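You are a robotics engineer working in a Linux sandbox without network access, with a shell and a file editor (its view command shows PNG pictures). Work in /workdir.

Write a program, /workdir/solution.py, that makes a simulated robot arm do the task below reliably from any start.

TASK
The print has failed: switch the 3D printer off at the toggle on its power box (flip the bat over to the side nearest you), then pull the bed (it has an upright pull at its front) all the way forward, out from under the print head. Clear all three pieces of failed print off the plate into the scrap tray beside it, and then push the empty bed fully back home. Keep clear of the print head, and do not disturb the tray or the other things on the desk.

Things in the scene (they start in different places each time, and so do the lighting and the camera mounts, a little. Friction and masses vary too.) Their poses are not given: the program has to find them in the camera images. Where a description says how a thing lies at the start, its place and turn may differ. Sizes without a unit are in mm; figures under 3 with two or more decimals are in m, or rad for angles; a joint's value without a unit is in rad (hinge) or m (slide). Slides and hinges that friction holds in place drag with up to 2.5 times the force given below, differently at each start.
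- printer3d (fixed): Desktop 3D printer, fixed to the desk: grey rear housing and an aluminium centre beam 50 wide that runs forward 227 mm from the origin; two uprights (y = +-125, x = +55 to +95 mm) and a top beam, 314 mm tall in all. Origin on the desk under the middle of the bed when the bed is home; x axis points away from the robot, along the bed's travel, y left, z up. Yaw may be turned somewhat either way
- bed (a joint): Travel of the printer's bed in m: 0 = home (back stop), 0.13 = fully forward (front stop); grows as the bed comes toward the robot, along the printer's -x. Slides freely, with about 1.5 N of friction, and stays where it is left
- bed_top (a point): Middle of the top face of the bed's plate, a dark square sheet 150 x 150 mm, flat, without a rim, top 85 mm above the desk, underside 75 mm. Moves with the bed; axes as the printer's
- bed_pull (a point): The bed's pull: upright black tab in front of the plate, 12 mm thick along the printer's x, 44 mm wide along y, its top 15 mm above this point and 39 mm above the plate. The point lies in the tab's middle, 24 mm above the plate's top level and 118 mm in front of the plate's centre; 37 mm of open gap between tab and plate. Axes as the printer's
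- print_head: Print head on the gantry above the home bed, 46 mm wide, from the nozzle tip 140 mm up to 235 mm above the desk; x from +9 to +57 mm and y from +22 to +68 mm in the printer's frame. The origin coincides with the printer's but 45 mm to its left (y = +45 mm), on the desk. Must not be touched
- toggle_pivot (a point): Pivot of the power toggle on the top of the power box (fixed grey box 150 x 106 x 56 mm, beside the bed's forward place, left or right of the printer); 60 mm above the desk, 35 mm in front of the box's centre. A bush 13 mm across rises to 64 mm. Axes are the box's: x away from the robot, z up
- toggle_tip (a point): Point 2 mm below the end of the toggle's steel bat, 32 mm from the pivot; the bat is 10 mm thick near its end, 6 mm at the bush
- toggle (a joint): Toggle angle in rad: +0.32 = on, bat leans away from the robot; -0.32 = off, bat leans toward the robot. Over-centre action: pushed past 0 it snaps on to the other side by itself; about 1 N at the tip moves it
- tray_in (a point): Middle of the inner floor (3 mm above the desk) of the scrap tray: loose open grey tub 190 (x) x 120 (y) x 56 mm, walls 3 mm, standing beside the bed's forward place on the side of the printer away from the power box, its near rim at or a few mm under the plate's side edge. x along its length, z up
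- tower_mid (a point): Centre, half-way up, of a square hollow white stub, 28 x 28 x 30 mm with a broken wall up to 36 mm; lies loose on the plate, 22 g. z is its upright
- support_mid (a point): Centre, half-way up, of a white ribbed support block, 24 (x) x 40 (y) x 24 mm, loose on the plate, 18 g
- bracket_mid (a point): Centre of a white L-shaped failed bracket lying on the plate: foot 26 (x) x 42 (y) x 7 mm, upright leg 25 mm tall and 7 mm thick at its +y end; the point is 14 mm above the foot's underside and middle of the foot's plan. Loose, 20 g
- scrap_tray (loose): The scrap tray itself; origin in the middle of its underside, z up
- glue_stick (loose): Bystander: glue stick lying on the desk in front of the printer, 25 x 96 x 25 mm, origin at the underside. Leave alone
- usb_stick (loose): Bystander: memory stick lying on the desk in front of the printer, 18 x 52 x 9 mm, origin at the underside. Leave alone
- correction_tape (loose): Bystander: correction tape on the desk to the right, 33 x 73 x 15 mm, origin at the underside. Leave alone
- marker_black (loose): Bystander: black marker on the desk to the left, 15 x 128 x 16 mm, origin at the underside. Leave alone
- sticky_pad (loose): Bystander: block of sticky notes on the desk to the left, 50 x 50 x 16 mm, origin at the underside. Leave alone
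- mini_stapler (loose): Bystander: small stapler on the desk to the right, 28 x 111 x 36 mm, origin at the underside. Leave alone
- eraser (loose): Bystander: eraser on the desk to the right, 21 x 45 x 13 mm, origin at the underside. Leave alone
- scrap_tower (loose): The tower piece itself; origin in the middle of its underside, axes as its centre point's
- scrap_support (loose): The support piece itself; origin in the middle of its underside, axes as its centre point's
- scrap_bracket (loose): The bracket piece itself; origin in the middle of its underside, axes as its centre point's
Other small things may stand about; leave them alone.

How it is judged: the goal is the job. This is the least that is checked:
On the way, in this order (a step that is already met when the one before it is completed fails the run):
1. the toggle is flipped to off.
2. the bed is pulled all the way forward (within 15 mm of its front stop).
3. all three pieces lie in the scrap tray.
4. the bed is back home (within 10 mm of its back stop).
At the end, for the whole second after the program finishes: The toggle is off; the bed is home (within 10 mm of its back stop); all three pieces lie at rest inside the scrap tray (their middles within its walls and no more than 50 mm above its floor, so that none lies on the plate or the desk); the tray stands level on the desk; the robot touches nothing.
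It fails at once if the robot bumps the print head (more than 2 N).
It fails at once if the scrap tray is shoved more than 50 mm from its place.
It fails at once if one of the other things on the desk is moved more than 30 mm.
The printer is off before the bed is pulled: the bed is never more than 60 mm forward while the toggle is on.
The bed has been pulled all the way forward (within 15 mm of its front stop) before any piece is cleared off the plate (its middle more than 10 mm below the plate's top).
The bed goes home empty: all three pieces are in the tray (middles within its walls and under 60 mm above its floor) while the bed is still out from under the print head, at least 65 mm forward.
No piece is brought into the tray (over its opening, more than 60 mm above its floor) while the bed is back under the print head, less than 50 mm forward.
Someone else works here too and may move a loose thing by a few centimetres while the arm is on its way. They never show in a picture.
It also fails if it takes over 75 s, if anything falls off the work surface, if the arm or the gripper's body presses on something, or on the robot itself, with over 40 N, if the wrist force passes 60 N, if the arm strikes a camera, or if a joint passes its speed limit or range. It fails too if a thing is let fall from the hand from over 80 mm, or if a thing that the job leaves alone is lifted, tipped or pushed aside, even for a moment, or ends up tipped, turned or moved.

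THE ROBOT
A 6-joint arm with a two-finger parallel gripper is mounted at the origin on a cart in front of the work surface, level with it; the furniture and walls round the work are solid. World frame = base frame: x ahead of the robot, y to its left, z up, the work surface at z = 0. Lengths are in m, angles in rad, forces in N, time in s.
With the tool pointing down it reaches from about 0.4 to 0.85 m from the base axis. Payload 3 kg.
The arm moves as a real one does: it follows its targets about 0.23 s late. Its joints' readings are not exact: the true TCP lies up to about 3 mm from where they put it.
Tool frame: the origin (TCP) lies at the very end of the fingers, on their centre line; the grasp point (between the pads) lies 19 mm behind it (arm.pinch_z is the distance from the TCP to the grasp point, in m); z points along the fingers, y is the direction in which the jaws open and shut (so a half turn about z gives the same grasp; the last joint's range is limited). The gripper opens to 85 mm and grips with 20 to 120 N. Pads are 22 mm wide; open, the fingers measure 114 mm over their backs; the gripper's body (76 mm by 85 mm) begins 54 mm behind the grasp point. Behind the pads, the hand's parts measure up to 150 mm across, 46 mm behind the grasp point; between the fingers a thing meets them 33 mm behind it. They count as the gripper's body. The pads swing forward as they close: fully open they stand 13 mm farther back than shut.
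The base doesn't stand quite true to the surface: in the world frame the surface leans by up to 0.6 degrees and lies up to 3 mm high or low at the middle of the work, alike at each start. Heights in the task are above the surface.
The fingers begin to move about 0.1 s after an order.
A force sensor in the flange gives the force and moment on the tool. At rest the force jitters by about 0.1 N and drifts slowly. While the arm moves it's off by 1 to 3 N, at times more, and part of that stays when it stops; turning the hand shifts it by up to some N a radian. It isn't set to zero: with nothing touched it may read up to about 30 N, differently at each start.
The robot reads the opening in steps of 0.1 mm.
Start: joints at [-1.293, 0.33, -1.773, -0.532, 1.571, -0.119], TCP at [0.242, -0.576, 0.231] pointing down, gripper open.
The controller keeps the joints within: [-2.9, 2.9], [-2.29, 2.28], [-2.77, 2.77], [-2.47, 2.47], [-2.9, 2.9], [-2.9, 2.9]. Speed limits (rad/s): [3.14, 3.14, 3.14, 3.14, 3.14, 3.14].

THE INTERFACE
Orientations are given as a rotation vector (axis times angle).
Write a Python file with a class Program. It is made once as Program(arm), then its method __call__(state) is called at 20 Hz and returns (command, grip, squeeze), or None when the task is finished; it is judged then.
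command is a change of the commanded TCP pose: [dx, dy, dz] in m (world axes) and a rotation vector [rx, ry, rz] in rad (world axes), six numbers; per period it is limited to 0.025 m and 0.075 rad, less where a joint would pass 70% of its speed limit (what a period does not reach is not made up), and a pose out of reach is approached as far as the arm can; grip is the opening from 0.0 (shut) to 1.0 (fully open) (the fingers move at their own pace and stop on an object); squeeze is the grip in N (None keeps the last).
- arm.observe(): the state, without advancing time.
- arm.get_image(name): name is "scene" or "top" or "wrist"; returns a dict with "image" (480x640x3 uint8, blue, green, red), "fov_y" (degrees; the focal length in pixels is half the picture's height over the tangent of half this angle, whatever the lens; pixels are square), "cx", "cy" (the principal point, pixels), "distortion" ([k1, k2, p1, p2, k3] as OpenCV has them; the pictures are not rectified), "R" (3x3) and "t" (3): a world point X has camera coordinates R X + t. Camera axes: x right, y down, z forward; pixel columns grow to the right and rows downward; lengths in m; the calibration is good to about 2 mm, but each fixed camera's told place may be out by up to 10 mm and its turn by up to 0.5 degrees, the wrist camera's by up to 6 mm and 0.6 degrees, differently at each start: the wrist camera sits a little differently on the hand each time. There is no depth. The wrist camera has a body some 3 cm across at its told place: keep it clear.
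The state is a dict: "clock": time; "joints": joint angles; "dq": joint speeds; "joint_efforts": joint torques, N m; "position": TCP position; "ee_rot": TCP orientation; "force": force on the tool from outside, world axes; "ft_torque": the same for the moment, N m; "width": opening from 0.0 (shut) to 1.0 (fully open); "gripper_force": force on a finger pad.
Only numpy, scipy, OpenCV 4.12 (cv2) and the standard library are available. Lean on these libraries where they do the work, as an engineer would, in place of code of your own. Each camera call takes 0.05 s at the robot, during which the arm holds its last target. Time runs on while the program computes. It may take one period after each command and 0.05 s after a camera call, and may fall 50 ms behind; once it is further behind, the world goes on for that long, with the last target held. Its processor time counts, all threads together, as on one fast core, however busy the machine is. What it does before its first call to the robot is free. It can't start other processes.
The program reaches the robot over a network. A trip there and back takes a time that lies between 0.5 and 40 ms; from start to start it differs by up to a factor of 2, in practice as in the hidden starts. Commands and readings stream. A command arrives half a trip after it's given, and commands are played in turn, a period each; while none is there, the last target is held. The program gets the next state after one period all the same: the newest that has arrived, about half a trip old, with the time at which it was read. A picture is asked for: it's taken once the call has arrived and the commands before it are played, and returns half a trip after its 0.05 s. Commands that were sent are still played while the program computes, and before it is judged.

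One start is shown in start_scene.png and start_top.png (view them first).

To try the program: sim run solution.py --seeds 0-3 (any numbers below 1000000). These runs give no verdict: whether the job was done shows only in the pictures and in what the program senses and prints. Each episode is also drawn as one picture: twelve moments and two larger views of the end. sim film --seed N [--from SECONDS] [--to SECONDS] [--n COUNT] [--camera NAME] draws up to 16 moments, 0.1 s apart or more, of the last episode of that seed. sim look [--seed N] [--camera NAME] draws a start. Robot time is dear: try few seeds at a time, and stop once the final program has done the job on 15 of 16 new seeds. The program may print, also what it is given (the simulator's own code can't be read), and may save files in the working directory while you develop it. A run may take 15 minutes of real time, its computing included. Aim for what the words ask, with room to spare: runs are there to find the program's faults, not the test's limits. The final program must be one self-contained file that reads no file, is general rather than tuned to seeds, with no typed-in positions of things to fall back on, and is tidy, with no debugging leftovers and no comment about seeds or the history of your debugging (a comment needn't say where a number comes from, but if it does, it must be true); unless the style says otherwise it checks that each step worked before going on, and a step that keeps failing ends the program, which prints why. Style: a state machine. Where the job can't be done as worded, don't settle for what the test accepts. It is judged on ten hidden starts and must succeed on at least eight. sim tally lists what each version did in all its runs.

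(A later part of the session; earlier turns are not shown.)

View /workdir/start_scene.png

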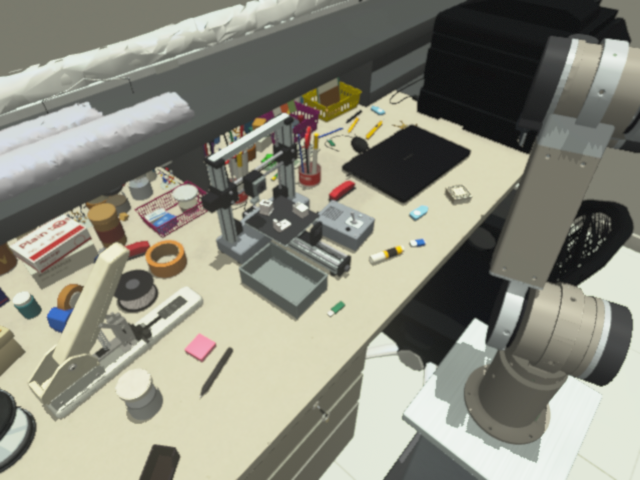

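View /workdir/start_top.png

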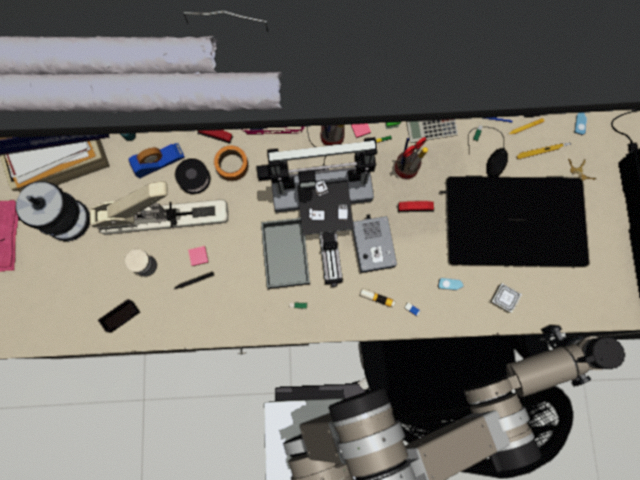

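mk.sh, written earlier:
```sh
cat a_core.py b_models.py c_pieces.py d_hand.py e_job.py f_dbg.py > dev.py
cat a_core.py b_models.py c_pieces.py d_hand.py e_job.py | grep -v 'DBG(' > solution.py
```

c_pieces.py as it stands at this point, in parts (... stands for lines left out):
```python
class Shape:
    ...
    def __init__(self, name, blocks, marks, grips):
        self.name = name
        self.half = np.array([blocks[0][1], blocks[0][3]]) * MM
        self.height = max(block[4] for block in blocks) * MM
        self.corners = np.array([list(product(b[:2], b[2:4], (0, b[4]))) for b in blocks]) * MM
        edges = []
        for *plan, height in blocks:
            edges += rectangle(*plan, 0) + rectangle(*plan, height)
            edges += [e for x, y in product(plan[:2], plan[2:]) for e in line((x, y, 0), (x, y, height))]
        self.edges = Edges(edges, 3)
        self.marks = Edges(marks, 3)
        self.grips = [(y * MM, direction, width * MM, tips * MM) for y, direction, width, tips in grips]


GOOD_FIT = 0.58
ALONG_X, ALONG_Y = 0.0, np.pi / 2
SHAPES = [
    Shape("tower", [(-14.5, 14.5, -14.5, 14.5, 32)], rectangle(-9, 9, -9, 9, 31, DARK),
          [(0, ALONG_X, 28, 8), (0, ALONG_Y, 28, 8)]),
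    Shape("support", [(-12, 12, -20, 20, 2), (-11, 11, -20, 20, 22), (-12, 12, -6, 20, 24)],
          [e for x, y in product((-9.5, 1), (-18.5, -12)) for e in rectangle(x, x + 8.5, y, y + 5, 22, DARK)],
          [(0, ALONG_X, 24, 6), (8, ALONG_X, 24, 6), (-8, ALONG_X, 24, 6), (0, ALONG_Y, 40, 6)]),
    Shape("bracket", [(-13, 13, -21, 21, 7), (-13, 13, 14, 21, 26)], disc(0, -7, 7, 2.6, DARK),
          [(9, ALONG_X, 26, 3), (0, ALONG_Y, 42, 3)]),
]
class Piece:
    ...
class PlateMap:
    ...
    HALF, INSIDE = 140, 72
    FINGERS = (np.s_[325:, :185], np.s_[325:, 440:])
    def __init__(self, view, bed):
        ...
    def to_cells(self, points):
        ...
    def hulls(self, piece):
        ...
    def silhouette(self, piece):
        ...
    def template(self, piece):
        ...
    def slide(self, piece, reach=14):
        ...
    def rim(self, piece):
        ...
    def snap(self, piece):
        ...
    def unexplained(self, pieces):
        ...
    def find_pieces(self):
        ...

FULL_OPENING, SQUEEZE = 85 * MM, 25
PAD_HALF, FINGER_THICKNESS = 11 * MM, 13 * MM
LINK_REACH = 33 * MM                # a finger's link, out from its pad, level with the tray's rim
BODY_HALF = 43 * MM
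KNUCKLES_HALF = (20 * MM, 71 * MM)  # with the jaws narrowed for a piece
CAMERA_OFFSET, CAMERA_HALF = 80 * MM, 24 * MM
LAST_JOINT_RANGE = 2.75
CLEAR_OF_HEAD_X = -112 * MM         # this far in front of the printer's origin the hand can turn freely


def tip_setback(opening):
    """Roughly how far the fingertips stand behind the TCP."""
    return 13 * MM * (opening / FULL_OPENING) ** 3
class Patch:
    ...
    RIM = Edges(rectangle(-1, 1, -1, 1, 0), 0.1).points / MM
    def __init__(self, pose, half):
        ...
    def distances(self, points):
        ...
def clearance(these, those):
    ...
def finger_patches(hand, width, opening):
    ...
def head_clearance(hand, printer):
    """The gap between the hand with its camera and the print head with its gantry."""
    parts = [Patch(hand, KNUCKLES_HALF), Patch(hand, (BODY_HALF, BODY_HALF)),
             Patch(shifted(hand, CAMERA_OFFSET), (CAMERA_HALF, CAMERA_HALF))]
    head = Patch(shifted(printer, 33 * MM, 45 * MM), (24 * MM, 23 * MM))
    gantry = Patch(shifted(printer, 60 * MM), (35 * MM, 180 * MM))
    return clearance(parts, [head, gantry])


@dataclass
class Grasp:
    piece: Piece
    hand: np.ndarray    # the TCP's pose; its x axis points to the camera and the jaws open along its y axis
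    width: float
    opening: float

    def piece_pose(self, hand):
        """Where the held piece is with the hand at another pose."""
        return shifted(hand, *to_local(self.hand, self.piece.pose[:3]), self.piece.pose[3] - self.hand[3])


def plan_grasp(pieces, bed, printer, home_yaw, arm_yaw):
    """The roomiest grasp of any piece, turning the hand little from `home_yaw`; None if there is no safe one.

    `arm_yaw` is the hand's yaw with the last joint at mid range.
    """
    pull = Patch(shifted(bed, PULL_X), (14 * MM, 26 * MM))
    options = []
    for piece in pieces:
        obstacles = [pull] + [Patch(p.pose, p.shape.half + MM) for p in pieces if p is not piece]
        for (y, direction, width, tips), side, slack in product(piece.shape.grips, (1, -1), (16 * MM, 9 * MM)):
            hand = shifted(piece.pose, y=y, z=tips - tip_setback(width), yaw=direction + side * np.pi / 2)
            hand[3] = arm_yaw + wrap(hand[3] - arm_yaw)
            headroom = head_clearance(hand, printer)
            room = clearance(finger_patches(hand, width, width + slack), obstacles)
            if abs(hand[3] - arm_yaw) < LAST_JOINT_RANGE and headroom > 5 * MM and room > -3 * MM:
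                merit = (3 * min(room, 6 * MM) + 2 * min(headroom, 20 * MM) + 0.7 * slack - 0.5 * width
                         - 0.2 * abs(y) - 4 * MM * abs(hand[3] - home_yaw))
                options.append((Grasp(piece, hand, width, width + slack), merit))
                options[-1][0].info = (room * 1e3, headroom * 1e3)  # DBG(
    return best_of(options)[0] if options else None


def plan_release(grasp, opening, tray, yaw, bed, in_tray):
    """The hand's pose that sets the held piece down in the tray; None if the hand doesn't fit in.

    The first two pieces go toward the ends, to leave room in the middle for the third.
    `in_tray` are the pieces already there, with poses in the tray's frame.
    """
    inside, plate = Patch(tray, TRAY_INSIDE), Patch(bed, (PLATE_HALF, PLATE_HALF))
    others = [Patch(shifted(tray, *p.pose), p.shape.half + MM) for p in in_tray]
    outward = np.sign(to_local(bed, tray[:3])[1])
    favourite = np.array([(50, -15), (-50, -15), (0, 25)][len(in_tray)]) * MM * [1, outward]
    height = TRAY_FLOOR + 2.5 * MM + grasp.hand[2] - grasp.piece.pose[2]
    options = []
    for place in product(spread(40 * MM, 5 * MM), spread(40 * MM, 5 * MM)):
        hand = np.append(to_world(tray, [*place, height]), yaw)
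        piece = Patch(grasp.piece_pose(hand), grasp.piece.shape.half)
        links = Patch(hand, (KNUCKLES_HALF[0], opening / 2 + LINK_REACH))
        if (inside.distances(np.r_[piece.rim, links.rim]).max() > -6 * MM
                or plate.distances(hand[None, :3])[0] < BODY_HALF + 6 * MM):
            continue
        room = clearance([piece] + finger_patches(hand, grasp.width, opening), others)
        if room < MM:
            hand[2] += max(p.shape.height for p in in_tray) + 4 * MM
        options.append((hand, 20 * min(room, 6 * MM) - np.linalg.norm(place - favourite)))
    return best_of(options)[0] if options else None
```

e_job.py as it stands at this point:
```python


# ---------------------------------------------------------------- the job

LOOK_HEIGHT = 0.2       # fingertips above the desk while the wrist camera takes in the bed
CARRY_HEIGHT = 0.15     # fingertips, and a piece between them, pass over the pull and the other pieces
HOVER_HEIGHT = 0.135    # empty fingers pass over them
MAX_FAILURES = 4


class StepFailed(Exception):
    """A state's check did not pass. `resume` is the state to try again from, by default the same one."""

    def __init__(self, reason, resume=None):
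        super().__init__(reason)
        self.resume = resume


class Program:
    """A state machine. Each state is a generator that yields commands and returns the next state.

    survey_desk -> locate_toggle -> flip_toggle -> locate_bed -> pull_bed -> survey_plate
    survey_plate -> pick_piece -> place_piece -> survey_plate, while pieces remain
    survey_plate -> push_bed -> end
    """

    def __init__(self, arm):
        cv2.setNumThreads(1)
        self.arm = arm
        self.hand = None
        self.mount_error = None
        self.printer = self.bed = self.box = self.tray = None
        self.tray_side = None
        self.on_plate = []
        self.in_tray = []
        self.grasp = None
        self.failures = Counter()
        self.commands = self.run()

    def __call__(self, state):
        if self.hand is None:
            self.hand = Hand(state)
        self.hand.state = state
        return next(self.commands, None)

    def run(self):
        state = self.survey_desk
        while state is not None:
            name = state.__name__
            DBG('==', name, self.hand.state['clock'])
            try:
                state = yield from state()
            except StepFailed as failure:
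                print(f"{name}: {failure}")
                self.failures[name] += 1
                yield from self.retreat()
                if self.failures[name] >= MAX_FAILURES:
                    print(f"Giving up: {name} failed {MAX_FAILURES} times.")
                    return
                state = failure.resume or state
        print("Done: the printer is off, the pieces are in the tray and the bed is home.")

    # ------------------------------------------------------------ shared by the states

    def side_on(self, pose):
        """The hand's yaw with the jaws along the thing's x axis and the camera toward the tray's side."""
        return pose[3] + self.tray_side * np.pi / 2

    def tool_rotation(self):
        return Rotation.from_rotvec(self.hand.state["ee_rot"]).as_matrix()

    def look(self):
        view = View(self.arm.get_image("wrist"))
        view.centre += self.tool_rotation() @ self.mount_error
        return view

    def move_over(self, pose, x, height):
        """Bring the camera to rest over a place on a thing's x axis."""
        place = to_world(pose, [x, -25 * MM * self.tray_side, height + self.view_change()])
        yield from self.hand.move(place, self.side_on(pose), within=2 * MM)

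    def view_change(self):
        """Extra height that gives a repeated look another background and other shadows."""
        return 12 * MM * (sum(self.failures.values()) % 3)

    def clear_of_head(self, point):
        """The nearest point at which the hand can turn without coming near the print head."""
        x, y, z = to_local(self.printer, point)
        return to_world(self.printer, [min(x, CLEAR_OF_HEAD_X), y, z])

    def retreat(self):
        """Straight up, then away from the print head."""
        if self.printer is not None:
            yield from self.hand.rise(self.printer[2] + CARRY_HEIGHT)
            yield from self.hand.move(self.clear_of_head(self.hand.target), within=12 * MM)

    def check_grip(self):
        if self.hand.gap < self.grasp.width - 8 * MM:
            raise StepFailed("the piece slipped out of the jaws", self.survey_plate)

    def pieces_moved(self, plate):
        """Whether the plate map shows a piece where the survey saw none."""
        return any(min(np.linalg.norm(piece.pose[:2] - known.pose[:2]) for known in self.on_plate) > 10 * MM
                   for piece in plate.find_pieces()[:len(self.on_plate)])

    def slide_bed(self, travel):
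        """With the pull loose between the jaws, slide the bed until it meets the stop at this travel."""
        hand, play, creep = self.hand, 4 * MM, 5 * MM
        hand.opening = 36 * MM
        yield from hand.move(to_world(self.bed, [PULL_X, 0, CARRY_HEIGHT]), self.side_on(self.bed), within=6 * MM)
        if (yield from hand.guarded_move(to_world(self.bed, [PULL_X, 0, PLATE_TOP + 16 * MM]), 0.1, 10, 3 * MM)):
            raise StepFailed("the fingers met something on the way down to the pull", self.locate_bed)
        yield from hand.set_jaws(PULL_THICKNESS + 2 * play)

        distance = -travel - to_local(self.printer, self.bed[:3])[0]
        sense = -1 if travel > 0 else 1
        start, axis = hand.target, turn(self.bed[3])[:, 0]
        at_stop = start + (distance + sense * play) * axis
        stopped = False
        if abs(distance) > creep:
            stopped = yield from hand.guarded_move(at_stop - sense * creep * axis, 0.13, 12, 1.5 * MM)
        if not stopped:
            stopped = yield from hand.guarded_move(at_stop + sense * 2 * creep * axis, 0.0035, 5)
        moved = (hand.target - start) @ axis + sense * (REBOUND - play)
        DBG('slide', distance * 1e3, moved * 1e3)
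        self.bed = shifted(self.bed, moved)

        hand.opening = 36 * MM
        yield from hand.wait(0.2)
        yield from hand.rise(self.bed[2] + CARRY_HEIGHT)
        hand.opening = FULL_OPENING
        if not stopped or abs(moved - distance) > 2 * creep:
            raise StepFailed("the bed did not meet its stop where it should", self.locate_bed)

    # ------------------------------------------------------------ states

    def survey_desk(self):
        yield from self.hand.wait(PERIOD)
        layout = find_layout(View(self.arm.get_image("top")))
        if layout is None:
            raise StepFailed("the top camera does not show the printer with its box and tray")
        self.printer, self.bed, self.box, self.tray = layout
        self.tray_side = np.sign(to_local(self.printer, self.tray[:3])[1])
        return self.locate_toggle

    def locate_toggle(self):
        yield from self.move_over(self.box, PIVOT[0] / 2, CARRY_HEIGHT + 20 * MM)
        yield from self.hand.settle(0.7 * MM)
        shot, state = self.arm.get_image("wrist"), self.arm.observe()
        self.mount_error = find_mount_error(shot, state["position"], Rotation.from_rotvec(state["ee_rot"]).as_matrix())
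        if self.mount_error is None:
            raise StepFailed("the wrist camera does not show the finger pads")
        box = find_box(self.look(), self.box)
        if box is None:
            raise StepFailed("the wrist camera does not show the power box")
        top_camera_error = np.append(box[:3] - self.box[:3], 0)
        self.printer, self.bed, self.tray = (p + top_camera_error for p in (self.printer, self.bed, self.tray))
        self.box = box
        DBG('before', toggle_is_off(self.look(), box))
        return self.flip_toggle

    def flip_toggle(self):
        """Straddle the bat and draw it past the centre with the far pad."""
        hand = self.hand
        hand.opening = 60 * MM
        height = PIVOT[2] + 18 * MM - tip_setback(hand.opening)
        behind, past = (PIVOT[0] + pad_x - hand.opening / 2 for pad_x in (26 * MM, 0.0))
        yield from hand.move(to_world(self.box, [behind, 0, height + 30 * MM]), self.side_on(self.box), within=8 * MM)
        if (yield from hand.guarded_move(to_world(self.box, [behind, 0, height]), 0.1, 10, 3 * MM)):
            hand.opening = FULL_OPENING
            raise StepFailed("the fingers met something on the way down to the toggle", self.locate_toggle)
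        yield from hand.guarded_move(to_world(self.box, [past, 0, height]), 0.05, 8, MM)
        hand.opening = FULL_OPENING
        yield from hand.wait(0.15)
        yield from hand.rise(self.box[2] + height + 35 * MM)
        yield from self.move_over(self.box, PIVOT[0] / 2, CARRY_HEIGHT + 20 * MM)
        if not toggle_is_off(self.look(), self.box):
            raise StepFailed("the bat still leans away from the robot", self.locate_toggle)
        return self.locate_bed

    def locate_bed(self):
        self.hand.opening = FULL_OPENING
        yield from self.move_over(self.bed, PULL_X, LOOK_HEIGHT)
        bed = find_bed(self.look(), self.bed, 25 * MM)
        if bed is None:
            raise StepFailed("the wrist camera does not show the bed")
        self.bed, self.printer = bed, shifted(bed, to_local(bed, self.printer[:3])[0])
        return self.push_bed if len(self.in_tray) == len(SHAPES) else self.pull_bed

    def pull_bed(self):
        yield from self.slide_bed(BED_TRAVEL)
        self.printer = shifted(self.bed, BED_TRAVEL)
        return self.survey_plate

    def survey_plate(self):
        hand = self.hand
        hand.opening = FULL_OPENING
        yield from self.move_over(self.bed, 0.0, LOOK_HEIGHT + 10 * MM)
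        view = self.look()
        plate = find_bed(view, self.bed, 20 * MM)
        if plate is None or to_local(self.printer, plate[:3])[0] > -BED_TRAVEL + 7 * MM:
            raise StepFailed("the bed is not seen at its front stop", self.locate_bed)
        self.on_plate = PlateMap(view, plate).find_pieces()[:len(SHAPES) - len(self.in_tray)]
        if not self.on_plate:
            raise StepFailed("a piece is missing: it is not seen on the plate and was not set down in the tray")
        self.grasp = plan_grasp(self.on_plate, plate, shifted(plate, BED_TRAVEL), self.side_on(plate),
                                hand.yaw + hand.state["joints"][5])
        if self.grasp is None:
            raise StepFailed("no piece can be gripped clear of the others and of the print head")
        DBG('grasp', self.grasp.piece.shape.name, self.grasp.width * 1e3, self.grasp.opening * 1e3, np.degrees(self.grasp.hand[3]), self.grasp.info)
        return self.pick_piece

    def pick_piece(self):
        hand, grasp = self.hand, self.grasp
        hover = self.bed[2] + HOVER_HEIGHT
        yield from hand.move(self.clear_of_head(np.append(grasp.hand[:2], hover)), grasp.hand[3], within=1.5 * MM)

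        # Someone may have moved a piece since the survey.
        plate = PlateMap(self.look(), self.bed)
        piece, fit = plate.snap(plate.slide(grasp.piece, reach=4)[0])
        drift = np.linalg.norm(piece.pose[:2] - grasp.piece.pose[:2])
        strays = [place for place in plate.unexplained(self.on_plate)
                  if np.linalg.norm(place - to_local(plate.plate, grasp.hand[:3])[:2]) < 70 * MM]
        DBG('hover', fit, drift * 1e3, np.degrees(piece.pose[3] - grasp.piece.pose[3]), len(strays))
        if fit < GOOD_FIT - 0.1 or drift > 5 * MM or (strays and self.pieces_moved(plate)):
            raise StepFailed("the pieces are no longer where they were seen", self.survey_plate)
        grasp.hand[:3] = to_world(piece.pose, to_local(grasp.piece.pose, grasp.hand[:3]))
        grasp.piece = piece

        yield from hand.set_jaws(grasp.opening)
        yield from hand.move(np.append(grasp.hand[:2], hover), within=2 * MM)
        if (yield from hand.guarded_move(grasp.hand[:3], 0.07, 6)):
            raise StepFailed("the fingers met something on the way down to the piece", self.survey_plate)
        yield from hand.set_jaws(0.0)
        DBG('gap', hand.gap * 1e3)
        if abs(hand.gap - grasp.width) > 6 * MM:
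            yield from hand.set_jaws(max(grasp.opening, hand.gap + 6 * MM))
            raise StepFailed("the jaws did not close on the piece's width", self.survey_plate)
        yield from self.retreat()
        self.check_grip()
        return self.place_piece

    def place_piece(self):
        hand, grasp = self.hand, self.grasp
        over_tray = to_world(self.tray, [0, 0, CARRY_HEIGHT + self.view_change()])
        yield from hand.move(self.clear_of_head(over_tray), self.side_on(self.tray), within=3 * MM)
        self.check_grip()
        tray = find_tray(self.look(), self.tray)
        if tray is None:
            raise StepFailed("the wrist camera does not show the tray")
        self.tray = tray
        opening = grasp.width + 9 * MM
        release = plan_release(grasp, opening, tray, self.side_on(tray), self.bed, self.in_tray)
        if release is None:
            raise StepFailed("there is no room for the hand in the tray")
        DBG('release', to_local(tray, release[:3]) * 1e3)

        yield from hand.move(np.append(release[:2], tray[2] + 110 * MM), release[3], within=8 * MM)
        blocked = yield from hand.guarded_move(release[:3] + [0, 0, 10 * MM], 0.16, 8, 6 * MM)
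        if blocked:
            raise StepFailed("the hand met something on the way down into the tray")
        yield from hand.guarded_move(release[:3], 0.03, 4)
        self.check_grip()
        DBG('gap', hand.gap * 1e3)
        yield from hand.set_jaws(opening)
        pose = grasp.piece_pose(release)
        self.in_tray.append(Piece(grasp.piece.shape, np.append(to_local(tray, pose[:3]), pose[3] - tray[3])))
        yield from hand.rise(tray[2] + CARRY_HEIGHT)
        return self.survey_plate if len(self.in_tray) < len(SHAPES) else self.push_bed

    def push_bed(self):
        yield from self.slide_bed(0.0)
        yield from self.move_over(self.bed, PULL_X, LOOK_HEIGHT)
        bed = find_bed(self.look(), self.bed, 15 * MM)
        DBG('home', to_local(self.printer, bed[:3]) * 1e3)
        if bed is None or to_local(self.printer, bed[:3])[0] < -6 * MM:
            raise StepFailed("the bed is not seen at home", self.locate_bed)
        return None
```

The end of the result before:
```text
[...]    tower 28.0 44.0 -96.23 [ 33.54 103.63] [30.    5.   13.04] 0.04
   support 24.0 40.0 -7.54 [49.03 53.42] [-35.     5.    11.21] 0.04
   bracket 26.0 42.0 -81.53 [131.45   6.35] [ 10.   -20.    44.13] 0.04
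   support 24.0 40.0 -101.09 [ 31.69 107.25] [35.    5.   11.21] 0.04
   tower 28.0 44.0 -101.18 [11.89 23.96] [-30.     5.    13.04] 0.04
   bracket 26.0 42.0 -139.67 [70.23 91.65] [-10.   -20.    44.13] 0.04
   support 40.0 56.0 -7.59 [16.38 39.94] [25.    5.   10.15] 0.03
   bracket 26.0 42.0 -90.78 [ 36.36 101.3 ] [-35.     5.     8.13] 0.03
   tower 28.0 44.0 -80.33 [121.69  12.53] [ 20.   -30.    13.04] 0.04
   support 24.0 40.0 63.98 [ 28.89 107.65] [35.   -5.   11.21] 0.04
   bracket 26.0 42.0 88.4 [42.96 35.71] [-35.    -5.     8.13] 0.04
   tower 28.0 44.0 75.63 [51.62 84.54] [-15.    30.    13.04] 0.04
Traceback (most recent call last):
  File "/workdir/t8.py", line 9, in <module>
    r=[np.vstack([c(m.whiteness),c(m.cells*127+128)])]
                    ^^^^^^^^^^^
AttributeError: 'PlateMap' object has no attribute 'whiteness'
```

```bash
cd /workdir; python3 - <<'E'
s=open('c_pieces.py').read()
def rep(a,b):
    global s
    assert a in s,a
    s=s.replace(a,b)
rep("[(50, -15), (-50, -15), (0, 25)]","[(50, 45), (-50, 45), (0, 0)]")
rep("go toward the ends, to","go toward the corners away from the bed, to")
rep('''        for (y, direction, width, tips), side, slack in product(piece.shape.grips, (1, -1), (16 * MM, 9 * MM)):
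            hand = shifted(piece.pose, y=y, z=tips - tip_setback(width), yaw=direction + side * np.pi / 2)
''','''        for (y, direction, width, tips), side, (slack, bias) in product(piece.shape.grips, (1, -1), JAW_SETTINGS):
            centred = shifted(piece.pose, y=y, z=tips - tip_setback(width), yaw=direction + side * np.pi / 2)
            hand = shifted(centred, y=bias)
''')
rep("- 0.2 * abs(y) -","- 0.2 * abs(y) - 1.4 * abs(bias) -")
rep("width, width + slack), merit","width, width + slack, bias), merit")
rep("    opening: float\n","    opening: float\n    bias: float         # how far the closing jaws draw the piece along their axis\n")
rep('''        return shifted(hand, *to_local(self.hand, self.piece.pose[:3]), self''','''        x, y, z = to_local(self.hand, self.piece.pose[:3])
        return shifted(hand, x, y + self.bias, z, self''')
rep("LAST_JOINT_RANGE =","JAW_SETTINGS = np.array([(16, 0), (16, 4), (16, -4), (9, 0)]) * MM  # spare opening, offset from the piece's middle\nLAST_JOINT_RANGE =")
open('c_pieces.py','w').write(s)
E
sh mk.sh; sim run dev.py --seeds 0,1
```

```text
seed 0: ran (54.93 s, 1.52 s of it while the program computed)
  peaks (forces smoothed over 0.04 s; joint_speed as a share of its limit): {'wrist_N': 18.7, 'joint_speed': 0.54}
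  printed:
    == survey_desk 0.0
    log 575202
    layout 0.82 [0.42 0.61] [-6.  0.  0.]
    == locate_toggle 0.04
    mount [ 2.17 -2.23  0.63] 0.95
    box [ 543.94 -142.06   -1.82   90.66] 0.99
    bat off/on [0.12 0.58]
    before 0.0
    == flip_toggle 3.55
    bat off/on [0.48 0.14]
    == locate_bed 7.94
    bed [666.04   2.93  -1.82  94.9 ] [2.17 1.01 0.   0.22] 0.99
    == pull_bed 9.01
    contact [13.55  1.11  0.59] [ 6.23 -0.24 -5.19]
    slide -126.26 -122.66
    == survey_plate 14.07
    bed [541.01  -9.03  -1.82  91.22] [-2.92 -0.34  0.   -3.68] 0.86
    piece bracket [-39.5  -40.44] 6.76 0.92 rivals [0.61]
    piece support [-18.72  29.55] -62.28 0.85 rivals [0.72]
    piece tower [ 34.7  -29.55] 32.33 0.84 rivals [0.62]
    grasp bracket 26.0 42.0 101.98 [ 20.29 114.35]
    == pick_piece 15.22
    hover 0.9 1.88 0.12 0.0
    gap 25.05
    == place_piece 19.66
    tray [535.71 120.23  -1.82  86.73] [ 8.05 -4.36  0.   -7.96] 0.46
    release [35.   30.    8.13]
    gap 25.05
    == survey_plate 24.51
    bed [541.06  -9.03  -1.82  91.92] [-2.87 -0.33  0.   -2.98] 0.87
    piece support [-18.7   29.58] -62.16 0.85 rivals [0.71]
    piece tower [ 34.76 -29.54] -147.51 0.82 rivals [0.64]
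    grasp tower 28.0 44.0 127.76 [53.52 44.61]
    == pick_piece 25.76
    hover 0.74 1.47 4.7 0.0
    gap 27.43
    == place_piece 30.75
    tray [534.25 120.81  -1.82  86.73] [-1.46  0.58  0.    0.  ] 0.43
    release [-30.    30.    13.04]
    gap 27.43
    == survey_plate 35.54
    bed [541.14  -9.02  -1.82  92.  ] [-2.79 -0.32  0.   -2.9 ] 0.84
    piece support [-18.66  29.57] -62.3 0.84 rivals [0.71]
    grasp support 24.0 40.0 32.97 [66.34 54.43]
    == pick_piece 36.79
    hover 0.8 0.94 0.23 0.0
    gap 23.29
    == place_piece 41.57
    tray [535.09 121.59  -1.82  86.73] [0.84 0.78 0.   0.  ] 0.44
    release [-10.    -5.    47.21]
    gap 23.29
    == push_bed 46.35
    contact [-9.82 -1.16  0.51] [-6.33 -0.4   5.2 ]
    slide 130.0 130.11
    bed [670.07   3.18  -1.82  94.69] [-3.39 -0.46  0.   -0.21] 0.94
    home [-3.3  -0.14  0.  ]
    Done: the printer is off, the pieces are in the tray and the bed is home.
seed 1: ran (55.49 s, 1.48 s of it while the program computed)
  peaks (forces smoothed over 0.04 s; joint_speed as a share of its limit): {'wrist_N': 20.21, 'joint_speed': 0.45}
  printed:
    == survey_desk 0.0
    log 537472
    layout 0.81 [0.66 0.4 ] [-17.  -0.   0.]
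    == locate_toggle 0.05
    mount [1.43 3.72 0.14] 0.95
    box [552.3   98.53  -0.7  102.02] 0.99
    bat off/on [0.08 0.35]
    before 0.0
    == flip_toggle 3.66
    bat off/on [0.48 0.11]
    == locate_bed 7.87
    bed [677.01 -18.21  -0.7  108.04] [-0.26  3.99  0.   13.35] 0.91
    == pull_bed 8.98
    contact [10.37  0.89  0.61] [ 6.43  1.15 -5.74]
    slide -113.17 -112.76
    == survey_plate 14.7
    bed [564.5  -30.58  -0.7  109.14] [-0.41 -0.21  0.    1.1 ] 0.87
    piece bracket [61.31 33.71] 2.23 0.89 rivals [0.75]
    piece support [-20.93  20.66] 76.03 0.86 rivals [0.71]
    piece tower [-22.   -38.21] -102.47 0.83 rivals [0.45]
    grasp tower 28.0 44.0 -96.22 [ 33.62 103.57]
    == pick_piece 15.85
    hover 0.75 0.89 0.35 0.0
    gap 27.53
    == place_piece 20.08
    tray [ 574.07 -163.08   -0.7   112.87] [ -3.18   1.2    0.   -15.91] 0.52
    release [ 30.   -30.    13.04]
    gap 27.53
    == survey_plate 24.52
    bed [564.53 -30.53  -0.7  109.41] [-0.37 -0.17  0.    1.38] 0.87
    piece bracket [61.14 33.61] 2.22 0.9 rivals [0.76]
    piece support [-21.    20.58] 76.02 0.74 rivals [0.61]
    grasp support 24.0 40.0 -7.71 [48.81 53.46]
    == pick_piece 25.77
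    hover 0.92 1.08 -0.05 0.0
    gap 23.29
    == place_piece 30.65
    tray [ 574.07 -163.08   -0.7   112.87] [0. 0. 0. 0.] 0.55
    release [-35.   -30.    11.21]
    gap 23.29
    == survey_plate 35.84
    bed [564.53 -30.53  -0.7  110.08] [-0.38 -0.16  0.    2.04] 0.87
    piece bracket [61.18 33.33] 2.28 0.89 rivals [0.74]
    grasp bracket 26.0 42.0 -81.41 [127.35  10.44]
    == pick_piece 37.09
    hover 0.88 0.43 -0.08 0.0
    gap 25.15
    == place_piece 42.38
    tray [ 574.07 -163.08   -0.7   112.87] [0. 0. 0. 0.] 0.53
    release [-5.    5.    8.13]
    gap 25.15
    == push_bed 46.98
    contact [-9.65 -1.28  0.53] [-9.1  -0.13  6.63]
    slide 130.0 130.26
    bed [692.7  -16.6   -0.7  107.59] [-1.71 -0.28  0.   -0.45] 0.92
    home [-1.47 -0.09  0.  ]
    Done: the printer is off, the pieces are in the tray and the bed is home.
seed 0 drawn, picture: /workdir/pics/film_35_0.png
seed 1 drawn, picture: /workdir/pics/film_35_1.png
2 run
```

View /workdir/pics/film_35_0.png

```bash
cd /workdir; p=$(sim film --seed 1 --from 37.5 --to 47 --n 16 --camera wrist | grep -o '/workdir.*png'); cp $p m.png
cat > fp.py <<'E'
from dev import *
import sys
o=[]
for k in sys.argv[1:]:
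    L,F=load(k);O=np.full((220,1800,3),255,'u1');f=F[:,4:7]-F[90,4:7]
    for t in range(0,75,5): cv2.putText(O,str(t),(t*24,215),0,.4,0)
    for n in(-10,0,10): cv2.line(O,(0,110-n*5),(1800,110-n*5),(200,)*3)
    for x in L: cv2.putText(O,'|'+x['who'][:5],(int(x['st']['clock']*24),12),0,.35,0)
    for j,c in enumerate([(0,0,255),(0,160,0),(255,0,0)]): cv2.polylines(O,[np.int32(np.c_[F[:,0]*24,110-5*f[:,j]])],0,c)
    o.append(O)
cv2.imwrite('m0.png',np.vstack(o))
E
python3 fp.py 575202 537472
```

View /workdir/m.png

View /workdir/m0.png

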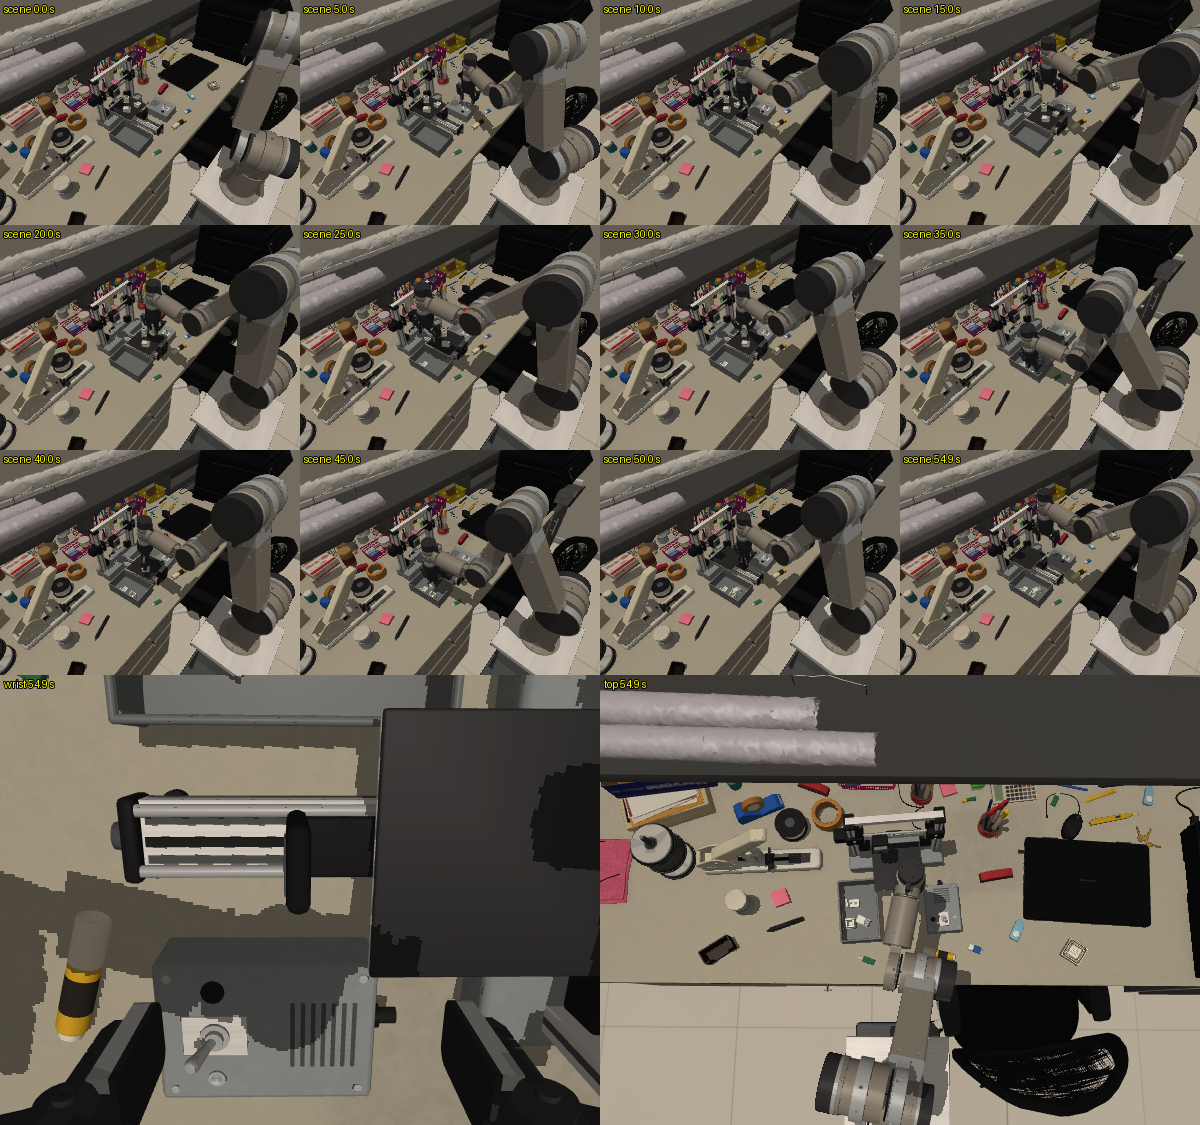

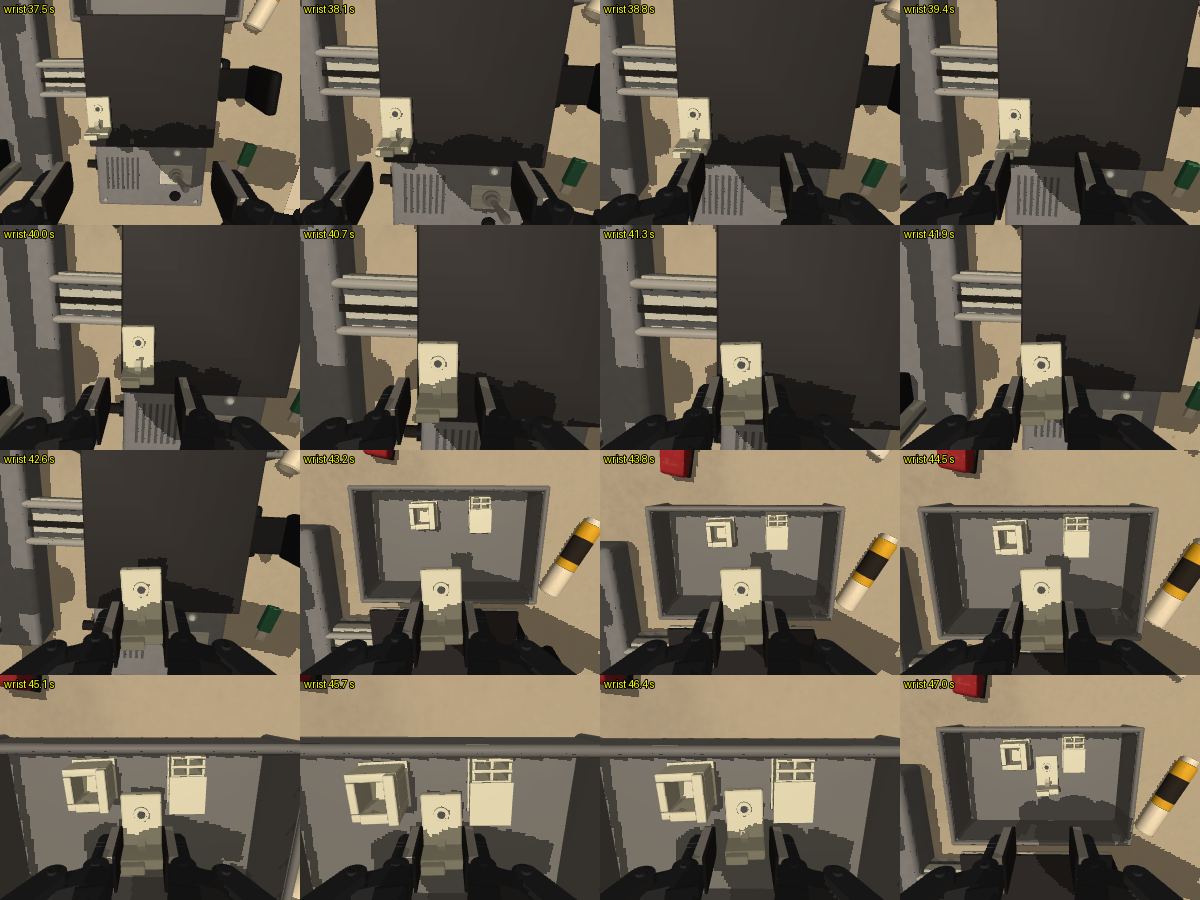

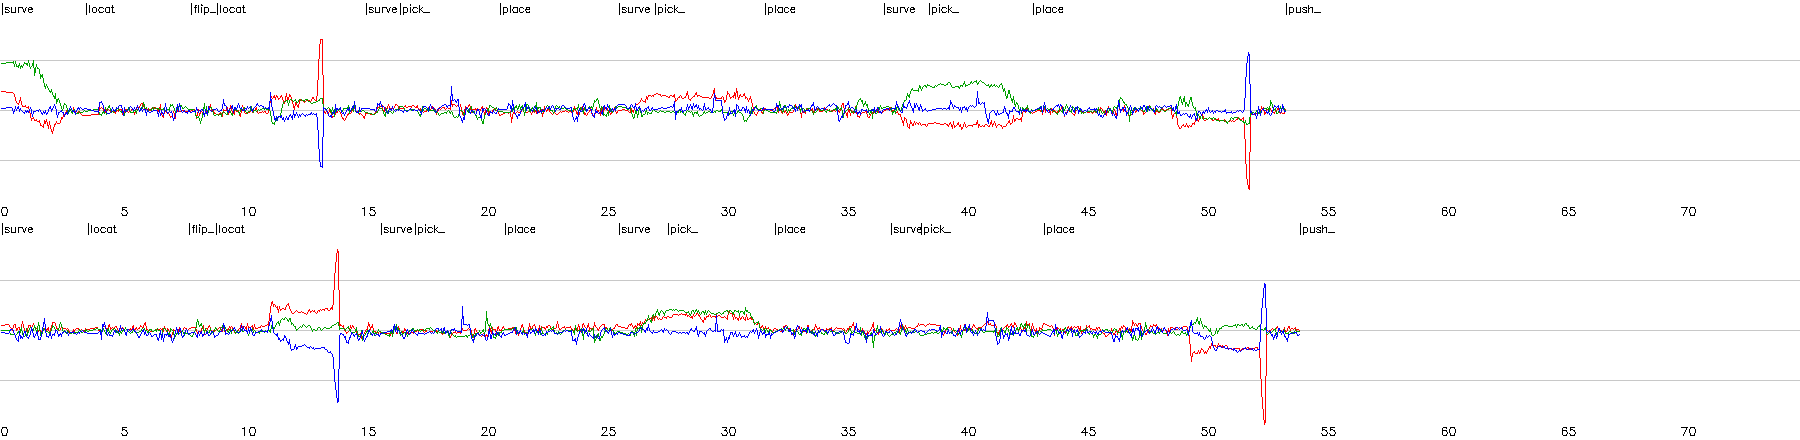

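```bash
cd /workdir; python3 - <<'E'
def rep(a,b):
    global s
    assert a in s,a
    s=s.replace(a,b)
s=open('c_pieces.py').read()
rep("        self.height = max(block[4] for block in blocks) * MM\n","        self.blocks = np.array(blocks) * MM\n")
a=s.index('def plan_release')
s=s[:a]+'''def plan_release(grasp, opening, tray, yaw, bed, in_tray):
    """The hand's pose that sets the held piece down in the tray; None if the hand doesn't fit in.

    The first two pieces go toward the corners away from the bed, to leave room in the middle for the third.
    Where no floor is free, the hand stays just above what lies there.
    `in_tray` are the pieces already there, with poses in the tray's frame.
    """
    inside, plate = Patch(tray, TRAY_INSIDE), Patch(bed, (PLATE_HALF, PLATE_HALF))
    blocks = [(Patch(shifted(shifted(tray, *p.pose), (x0 + x1) / 2, (y0 + y1) / 2), ((x1 - x0) / 2, (y1 - y0) / 2)), top)
              for p in in_tray for x0, x1, y0, y1, top in p.shape.blocks]
    outward = np.sign(to_local(bed, tray[:3])[1])
    favourite = np.array([(50, 45), (-50, 45), (0, 0)][len(in_tray)]) * MM * [1, outward]
    tips = grasp.hand[2] - grasp.piece.pose[2]
    options = []
    for place in product(spread(40 * MM, 5 * MM), repeat=2):
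        hand = np.append(to_world(tray, [*place, TRAY_FLOOR + 2.5 * MM + tips]), yaw)
        piece = Patch(grasp.piece_pose(hand), grasp.piece.shape.half)
        links = Patch(hand, (KNUCKLES_HALF[0], opening / 2 + LINK_REACH))
        if (inside.distances(np.r_[piece.rim, links.rim]).max() > -6 * MM
                or plate.distances(hand[None, :3])[0] < BODY_HALF + 6 * MM):
            continue
        parts = [([piece], 0.0), (finger_patches(hand, grasp.width, opening), tips)]
        lift, room = 0.0, 6 * MM
        for (patches, underside), (block, top) in product(parts, blocks):
            gap = clearance(patches, [block])
            if gap < 2 * MM:
                lift = max(lift, top + 4 * MM - underside)
            else:
                room = min(room, gap)
        options.append((shifted(hand, z=lift), 20 * room - 8 * lift - np.linalg.norm(place - favourite)))
    return best_of(options)[0] if options else None
'''
open('c_pieces.py','w').write(s)
s=open('e_job.py').read()
rep('''travel):
        """With the pull loose between the jaws, slide the bed until it meets the stop at this travel."""
        hand, play, creep = self.hand, 4 * MM, 5 * MM''','''travel, creep):
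        """With the pull loose between the jaws, slide the bed until it meets the stop at this travel.

        The stops are stiff, so the last `creep` of the way is taken very slowly.
        """
        hand, play = self.hand, 4 * MM''')
rep("slide_bed(BED_TRAVEL)","slide_bed(BED_TRAVEL, creep=8 * MM)");rep("slide_bed(0.0)","slide_bed(0.0, creep=4 * MM)")
rep("at_stop + sense * 2 * creep * axis","at_stop + sense * BED_TOLERANCE * axis");rep("> 2 * creep:","> BED_TOLERANCE:")
rep("-BED_TRAVEL + 7 * MM","-BED_TRAVEL + BED_TOLERANCE");rep("[0] < -6 * MM","[0] < -BED_TOLERANCE")
rep("MAX_FAILURES = 4","BED_TOLERANCE = 8 * MM  # between where a stop is felt and where the cameras put it\nMAX_FAILURES = 4")
rep("        DBG('home', to_local(self.printer, bed[:3]) * 1e3)\n","")
open('e_job.py','w').write(s)
E
sh mk.sh; sim run dev.py --seeds 3,4,6,14 | tee o.txt | grep -vE "^    (bed|before|layout|== (survey_desk|locate_toggle|flip|pull))"
```

```text
seed 3: ran (57.33 s, 2.07 s of it while the program computed)
  peaks (forces smoothed over 0.04 s; joint_speed as a share of its limit): {'wrist_N': 21.59, 'joint_speed': 0.46}
  printed:
    log 555787
    mount [-1.39 -0.47  1.56] 1.0
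    box [511.2  179.34   0.2  -14.58] 0.92
    bat off/on [0.1  0.24]
    bat off/on [0.22 0.06]
    == locate_bed 8.05
    contact [ 8.46 -0.09  0.67] [ 8.56  0.06 -6.63]
    slide -117.39 -116.94
    == survey_plate 15.83
    piece bracket [-33.63 -14.51] -1.83 0.88 rivals [0.68]
    piece support [  8.61 -35.  ] 171.01 0.85 rivals [0.73]
    piece tower [53.64 27.63] 8.81 0.72 rivals [0.51]
    grasp support 40.0 56.0 -7.86 [16.25 39.92]
    == pick_piece 16.98
    hover 0.77 0.82 0.03 2.0
    piece bracket [-35.04 -15.18] -1.88 0.85 rivals [0.58]
    piece support [  7.79 -35.07] 171.15 0.78 rivals [0.68]
    piece tower [53.09 27.98] 12.22 0.7 rivals [0.52]
    gap 39.23
    == place_piece 22.39
    tray [502.03 -77.33   0.2   22.72] [5.83 7.73 0.   0.  ] 0.39
    release [ 25.   -30.    10.15]
    gap 39.23
    == survey_plate 27.68
    piece bracket [-33.61 -14.46] -1.74 0.9 rivals [0.68]
    piece tower [53.66 27.68] -171.25 0.71 rivals [0.51]
    grasp bracket 26.0 42.0 -90.64 [ 36.36 101.34]
    == pick_piece 28.93
    hover 0.89 0.09 -0.06 2.0
    piece bracket [-33.52 -14.59] -1.67 0.89 rivals [0.62]
    gap 25.15
    == place_piece 33.38
    tray [502.18 -84.03   0.2   14.77] [ 0.15 -6.7   0.   -7.96] 0.5
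    release [-35.   -20.     8.13]
    gap 25.15
    == survey_plate 38.05
    piece tower [53.6  27.82] 8.69 0.73 rivals [0.52]
    grasp tower 28.0 44.0 -80.22 [117.64  16.54]
    == pick_piece 39.3
    hover 0.72 0.35 -2.71 0.0
    gap 27.33
    == place_piece 44.35
    tray [502.18 -84.03   0.2   14.77] [0. 0. 0. 0.] 0.46
    release [15.    5.   13.04]
    gap 27.33
    == push_bed 49.06
    contact [-7.79 -0.36  0.52] [-7.75  0.17  6.99]
    slide 130.0 130.21
    Done: the printer is off, the pieces are in the tray and the bed is home.
seed 4: ran (56.15 s, 1.55 s of it while the program computed)
  peaks (forces smoothed over 0.04 s; joint_speed as a share of its limit): {'wrist_N': 19.85, 'joint_speed': 0.44}
  printed:
    log 572744
    mount [-2.01 -0.41 -5.78] 0.95
    box [ 576.06   98.61   -0.9  -127.21] 0.89
    bat off/on [0.08 0.46]
    bat off/on [0.43 0.07]
    == locate_bed 7.5
    contact [ 9.73 -1.14  0.64] [ 9.06 -0.03 -6.29]
    slide -114.76 -112.97
    == survey_plate 14.83
    piece bracket [14.14 41.65] 177.7 0.92 rivals [0.64]
    piece support [-31.71  33.28] -171.93 0.9 rivals [0.71]
    piece tower [ 35.04 -21.99] 34.63 0.86 rivals [0.59]
    grasp tower 28.0 44.0 -60.79 [27.25 39.73]
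    == pick_piece 15.98
    hover 0.72 0.22 -3.26 0.0
    gap 27.33
    == place_piece 21.63
    tray [ 542.68 -164.22   -0.9   -95.82] [ 9.16 -4.87  0.   10.23] 0.53
    release [ 30.   -30.    13.04]
    gap 27.33
    == survey_plate 26.31
    piece bracket [14.06 41.58] 177.81 0.91 rivals [0.63]
    piece support [-31.74  33.26] -171.68 0.9 rivals [0.71]
    grasp support 40.0 56.0 2.85 [18.01 64.37]
    == pick_piece 27.56
    hover 0.89 1.65 -0.71 0.0
    gap 39.23
    == place_piece 32.51
    tray [ 542.68 -164.22   -0.9   -95.82] [0. 0. 0. 0.] 0.52
    release [-25.     5.    10.15]
    gap 39.23
    == survey_plate 37.89
    piece bracket [14.09 41.68] 177.93 0.92 rivals [0.63]
    grasp bracket 26.0 42.0 -97.48 [83.39 53.57]
    == pick_piece 39.04
    hover 0.91 0.44 0.07 0.0
    gap 25.05
    == place_piece 43.2
    tray [ 542.68 -164.22   -0.9   -95.82] [0. 0. 0. 0.] 0.52
    release [35.    5.    8.13]
    gap 25.05
    == push_bed 47.93
    contact [-7.89  0.4   0.52] [-5.68  1.75  4.2 ]
    slide 130.0 130.11
    Done: the printer is off, the pieces are in the tray and the bed is home.
seed 6: stopped at 10.60 s: the force at the wrist passed 60 N (10.6 s, 0.48 s of it while the program computed)
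  peaks (forces smoothed over 0.04 s; joint_speed as a share of its limit): {'wrist_N': 65.11, 'joint_speed': 0.37}
  printed:
    log 550272
    mount [-0.98 -2.13  3.44] 0.98
    box [513.27 180.22   0.19  71.14] 0.98
    bat off/on [0.14 0.65]
    bat off/on [0.54 0.13]
    == locate_bed 8.03
    contact [ 2.04 -0.18 13.34] [-1.09  6.57 39.96]
seed 14: ran (56.11 s, 1.53 s of it while the program computed)
  peaks (forces smoothed over 0.04 s; joint_speed as a share of its limit): {'wrist_N': 17.01, 'joint_speed': 0.43}
  printed:
    log 574009
    mount [ 1.59 -1.67  0.  ] 0.99
    box [551.35 141.42  -0.14  10.52] 0.99
    bat off/on [0.06 0.49]
    bat off/on [0.42 0.25]
    == locate_bed 7.68
    contact [ 8.5  -0.41  0.64] [ 6.34 -0.42 -4.69]
    slide -120.01 -119.5
    == survey_plate 15.51
    piece bracket [50.89 31.57] -16.85 0.9 rivals [0.69]
    piece support [ 33.22 -36.04] 27.26 0.85 rivals [0.71]
    piece tower [-32.9  44.8] -155.4 0.77 rivals [0.58]
    grasp support 24.0 40.0 -63.77 [17.8  49.61]
    == pick_piece 16.66
    hover 0.84 0.14 -0.2 0.0
    gap 23.29
    == place_piece 21.96
    tray [ 530.35 -122.17   -0.14  -30.68] [ 3.   -0.07  0.   -7.96] 0.52
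    release [ 35.   -30.    11.21]
    gap 23.29
    == survey_plate 26.49
    piece bracket [50.84 31.54] -16.85 0.9 rivals [0.69]
    piece tower [-32.93  44.88] -154.91 0.77 rivals [0.6]
    grasp tower 28.0 44.0 -65.95 [36.65 99.15]
    == pick_piece 27.79
    hover 0.74 1.24 -0.69 0.0
    gap 27.33
    == place_piece 31.98
    tray [ 530.35 -122.17   -0.14  -30.68] [0. 0. 0. 0.] 0.56
    release [-30.   -30.    13.04]
    gap 27.33
    == survey_plate 36.9
    piece bracket [50.79 31.46] -16.76 0.9 rivals [0.69]
    grasp bracket 26.0 42.0 -107.83 [118.89  15.7 ]
    == pick_piece 38.15
    hover 0.84 0.38 -0.36 0.0
    gap 25.26
    == place_piece 43.29
    tray [ 530.35 -122.17   -0.14  -22.72] [0.   0.   0.   7.96] 0.53
    release [5.   5.   8.13]
    gap 25.26
    == push_bed 47.94
    contact [-7.89 -0.12  0.54] [-6.17 -0.27  5.  ]
    slide 130.0 130.11
    Done: the printer is off, the pieces are in the tray and the bed is home.
seed 3 drawn, picture: /workdir/pics/film_39_3.png
seed 4 drawn, picture: /workdir/pics/film_39_4.png
seed 6 drawn, picture: /workdir/pics/film_39_6.png
seed 14 drawn, picture: /workdir/pics/film_39_14.png
4 run
```

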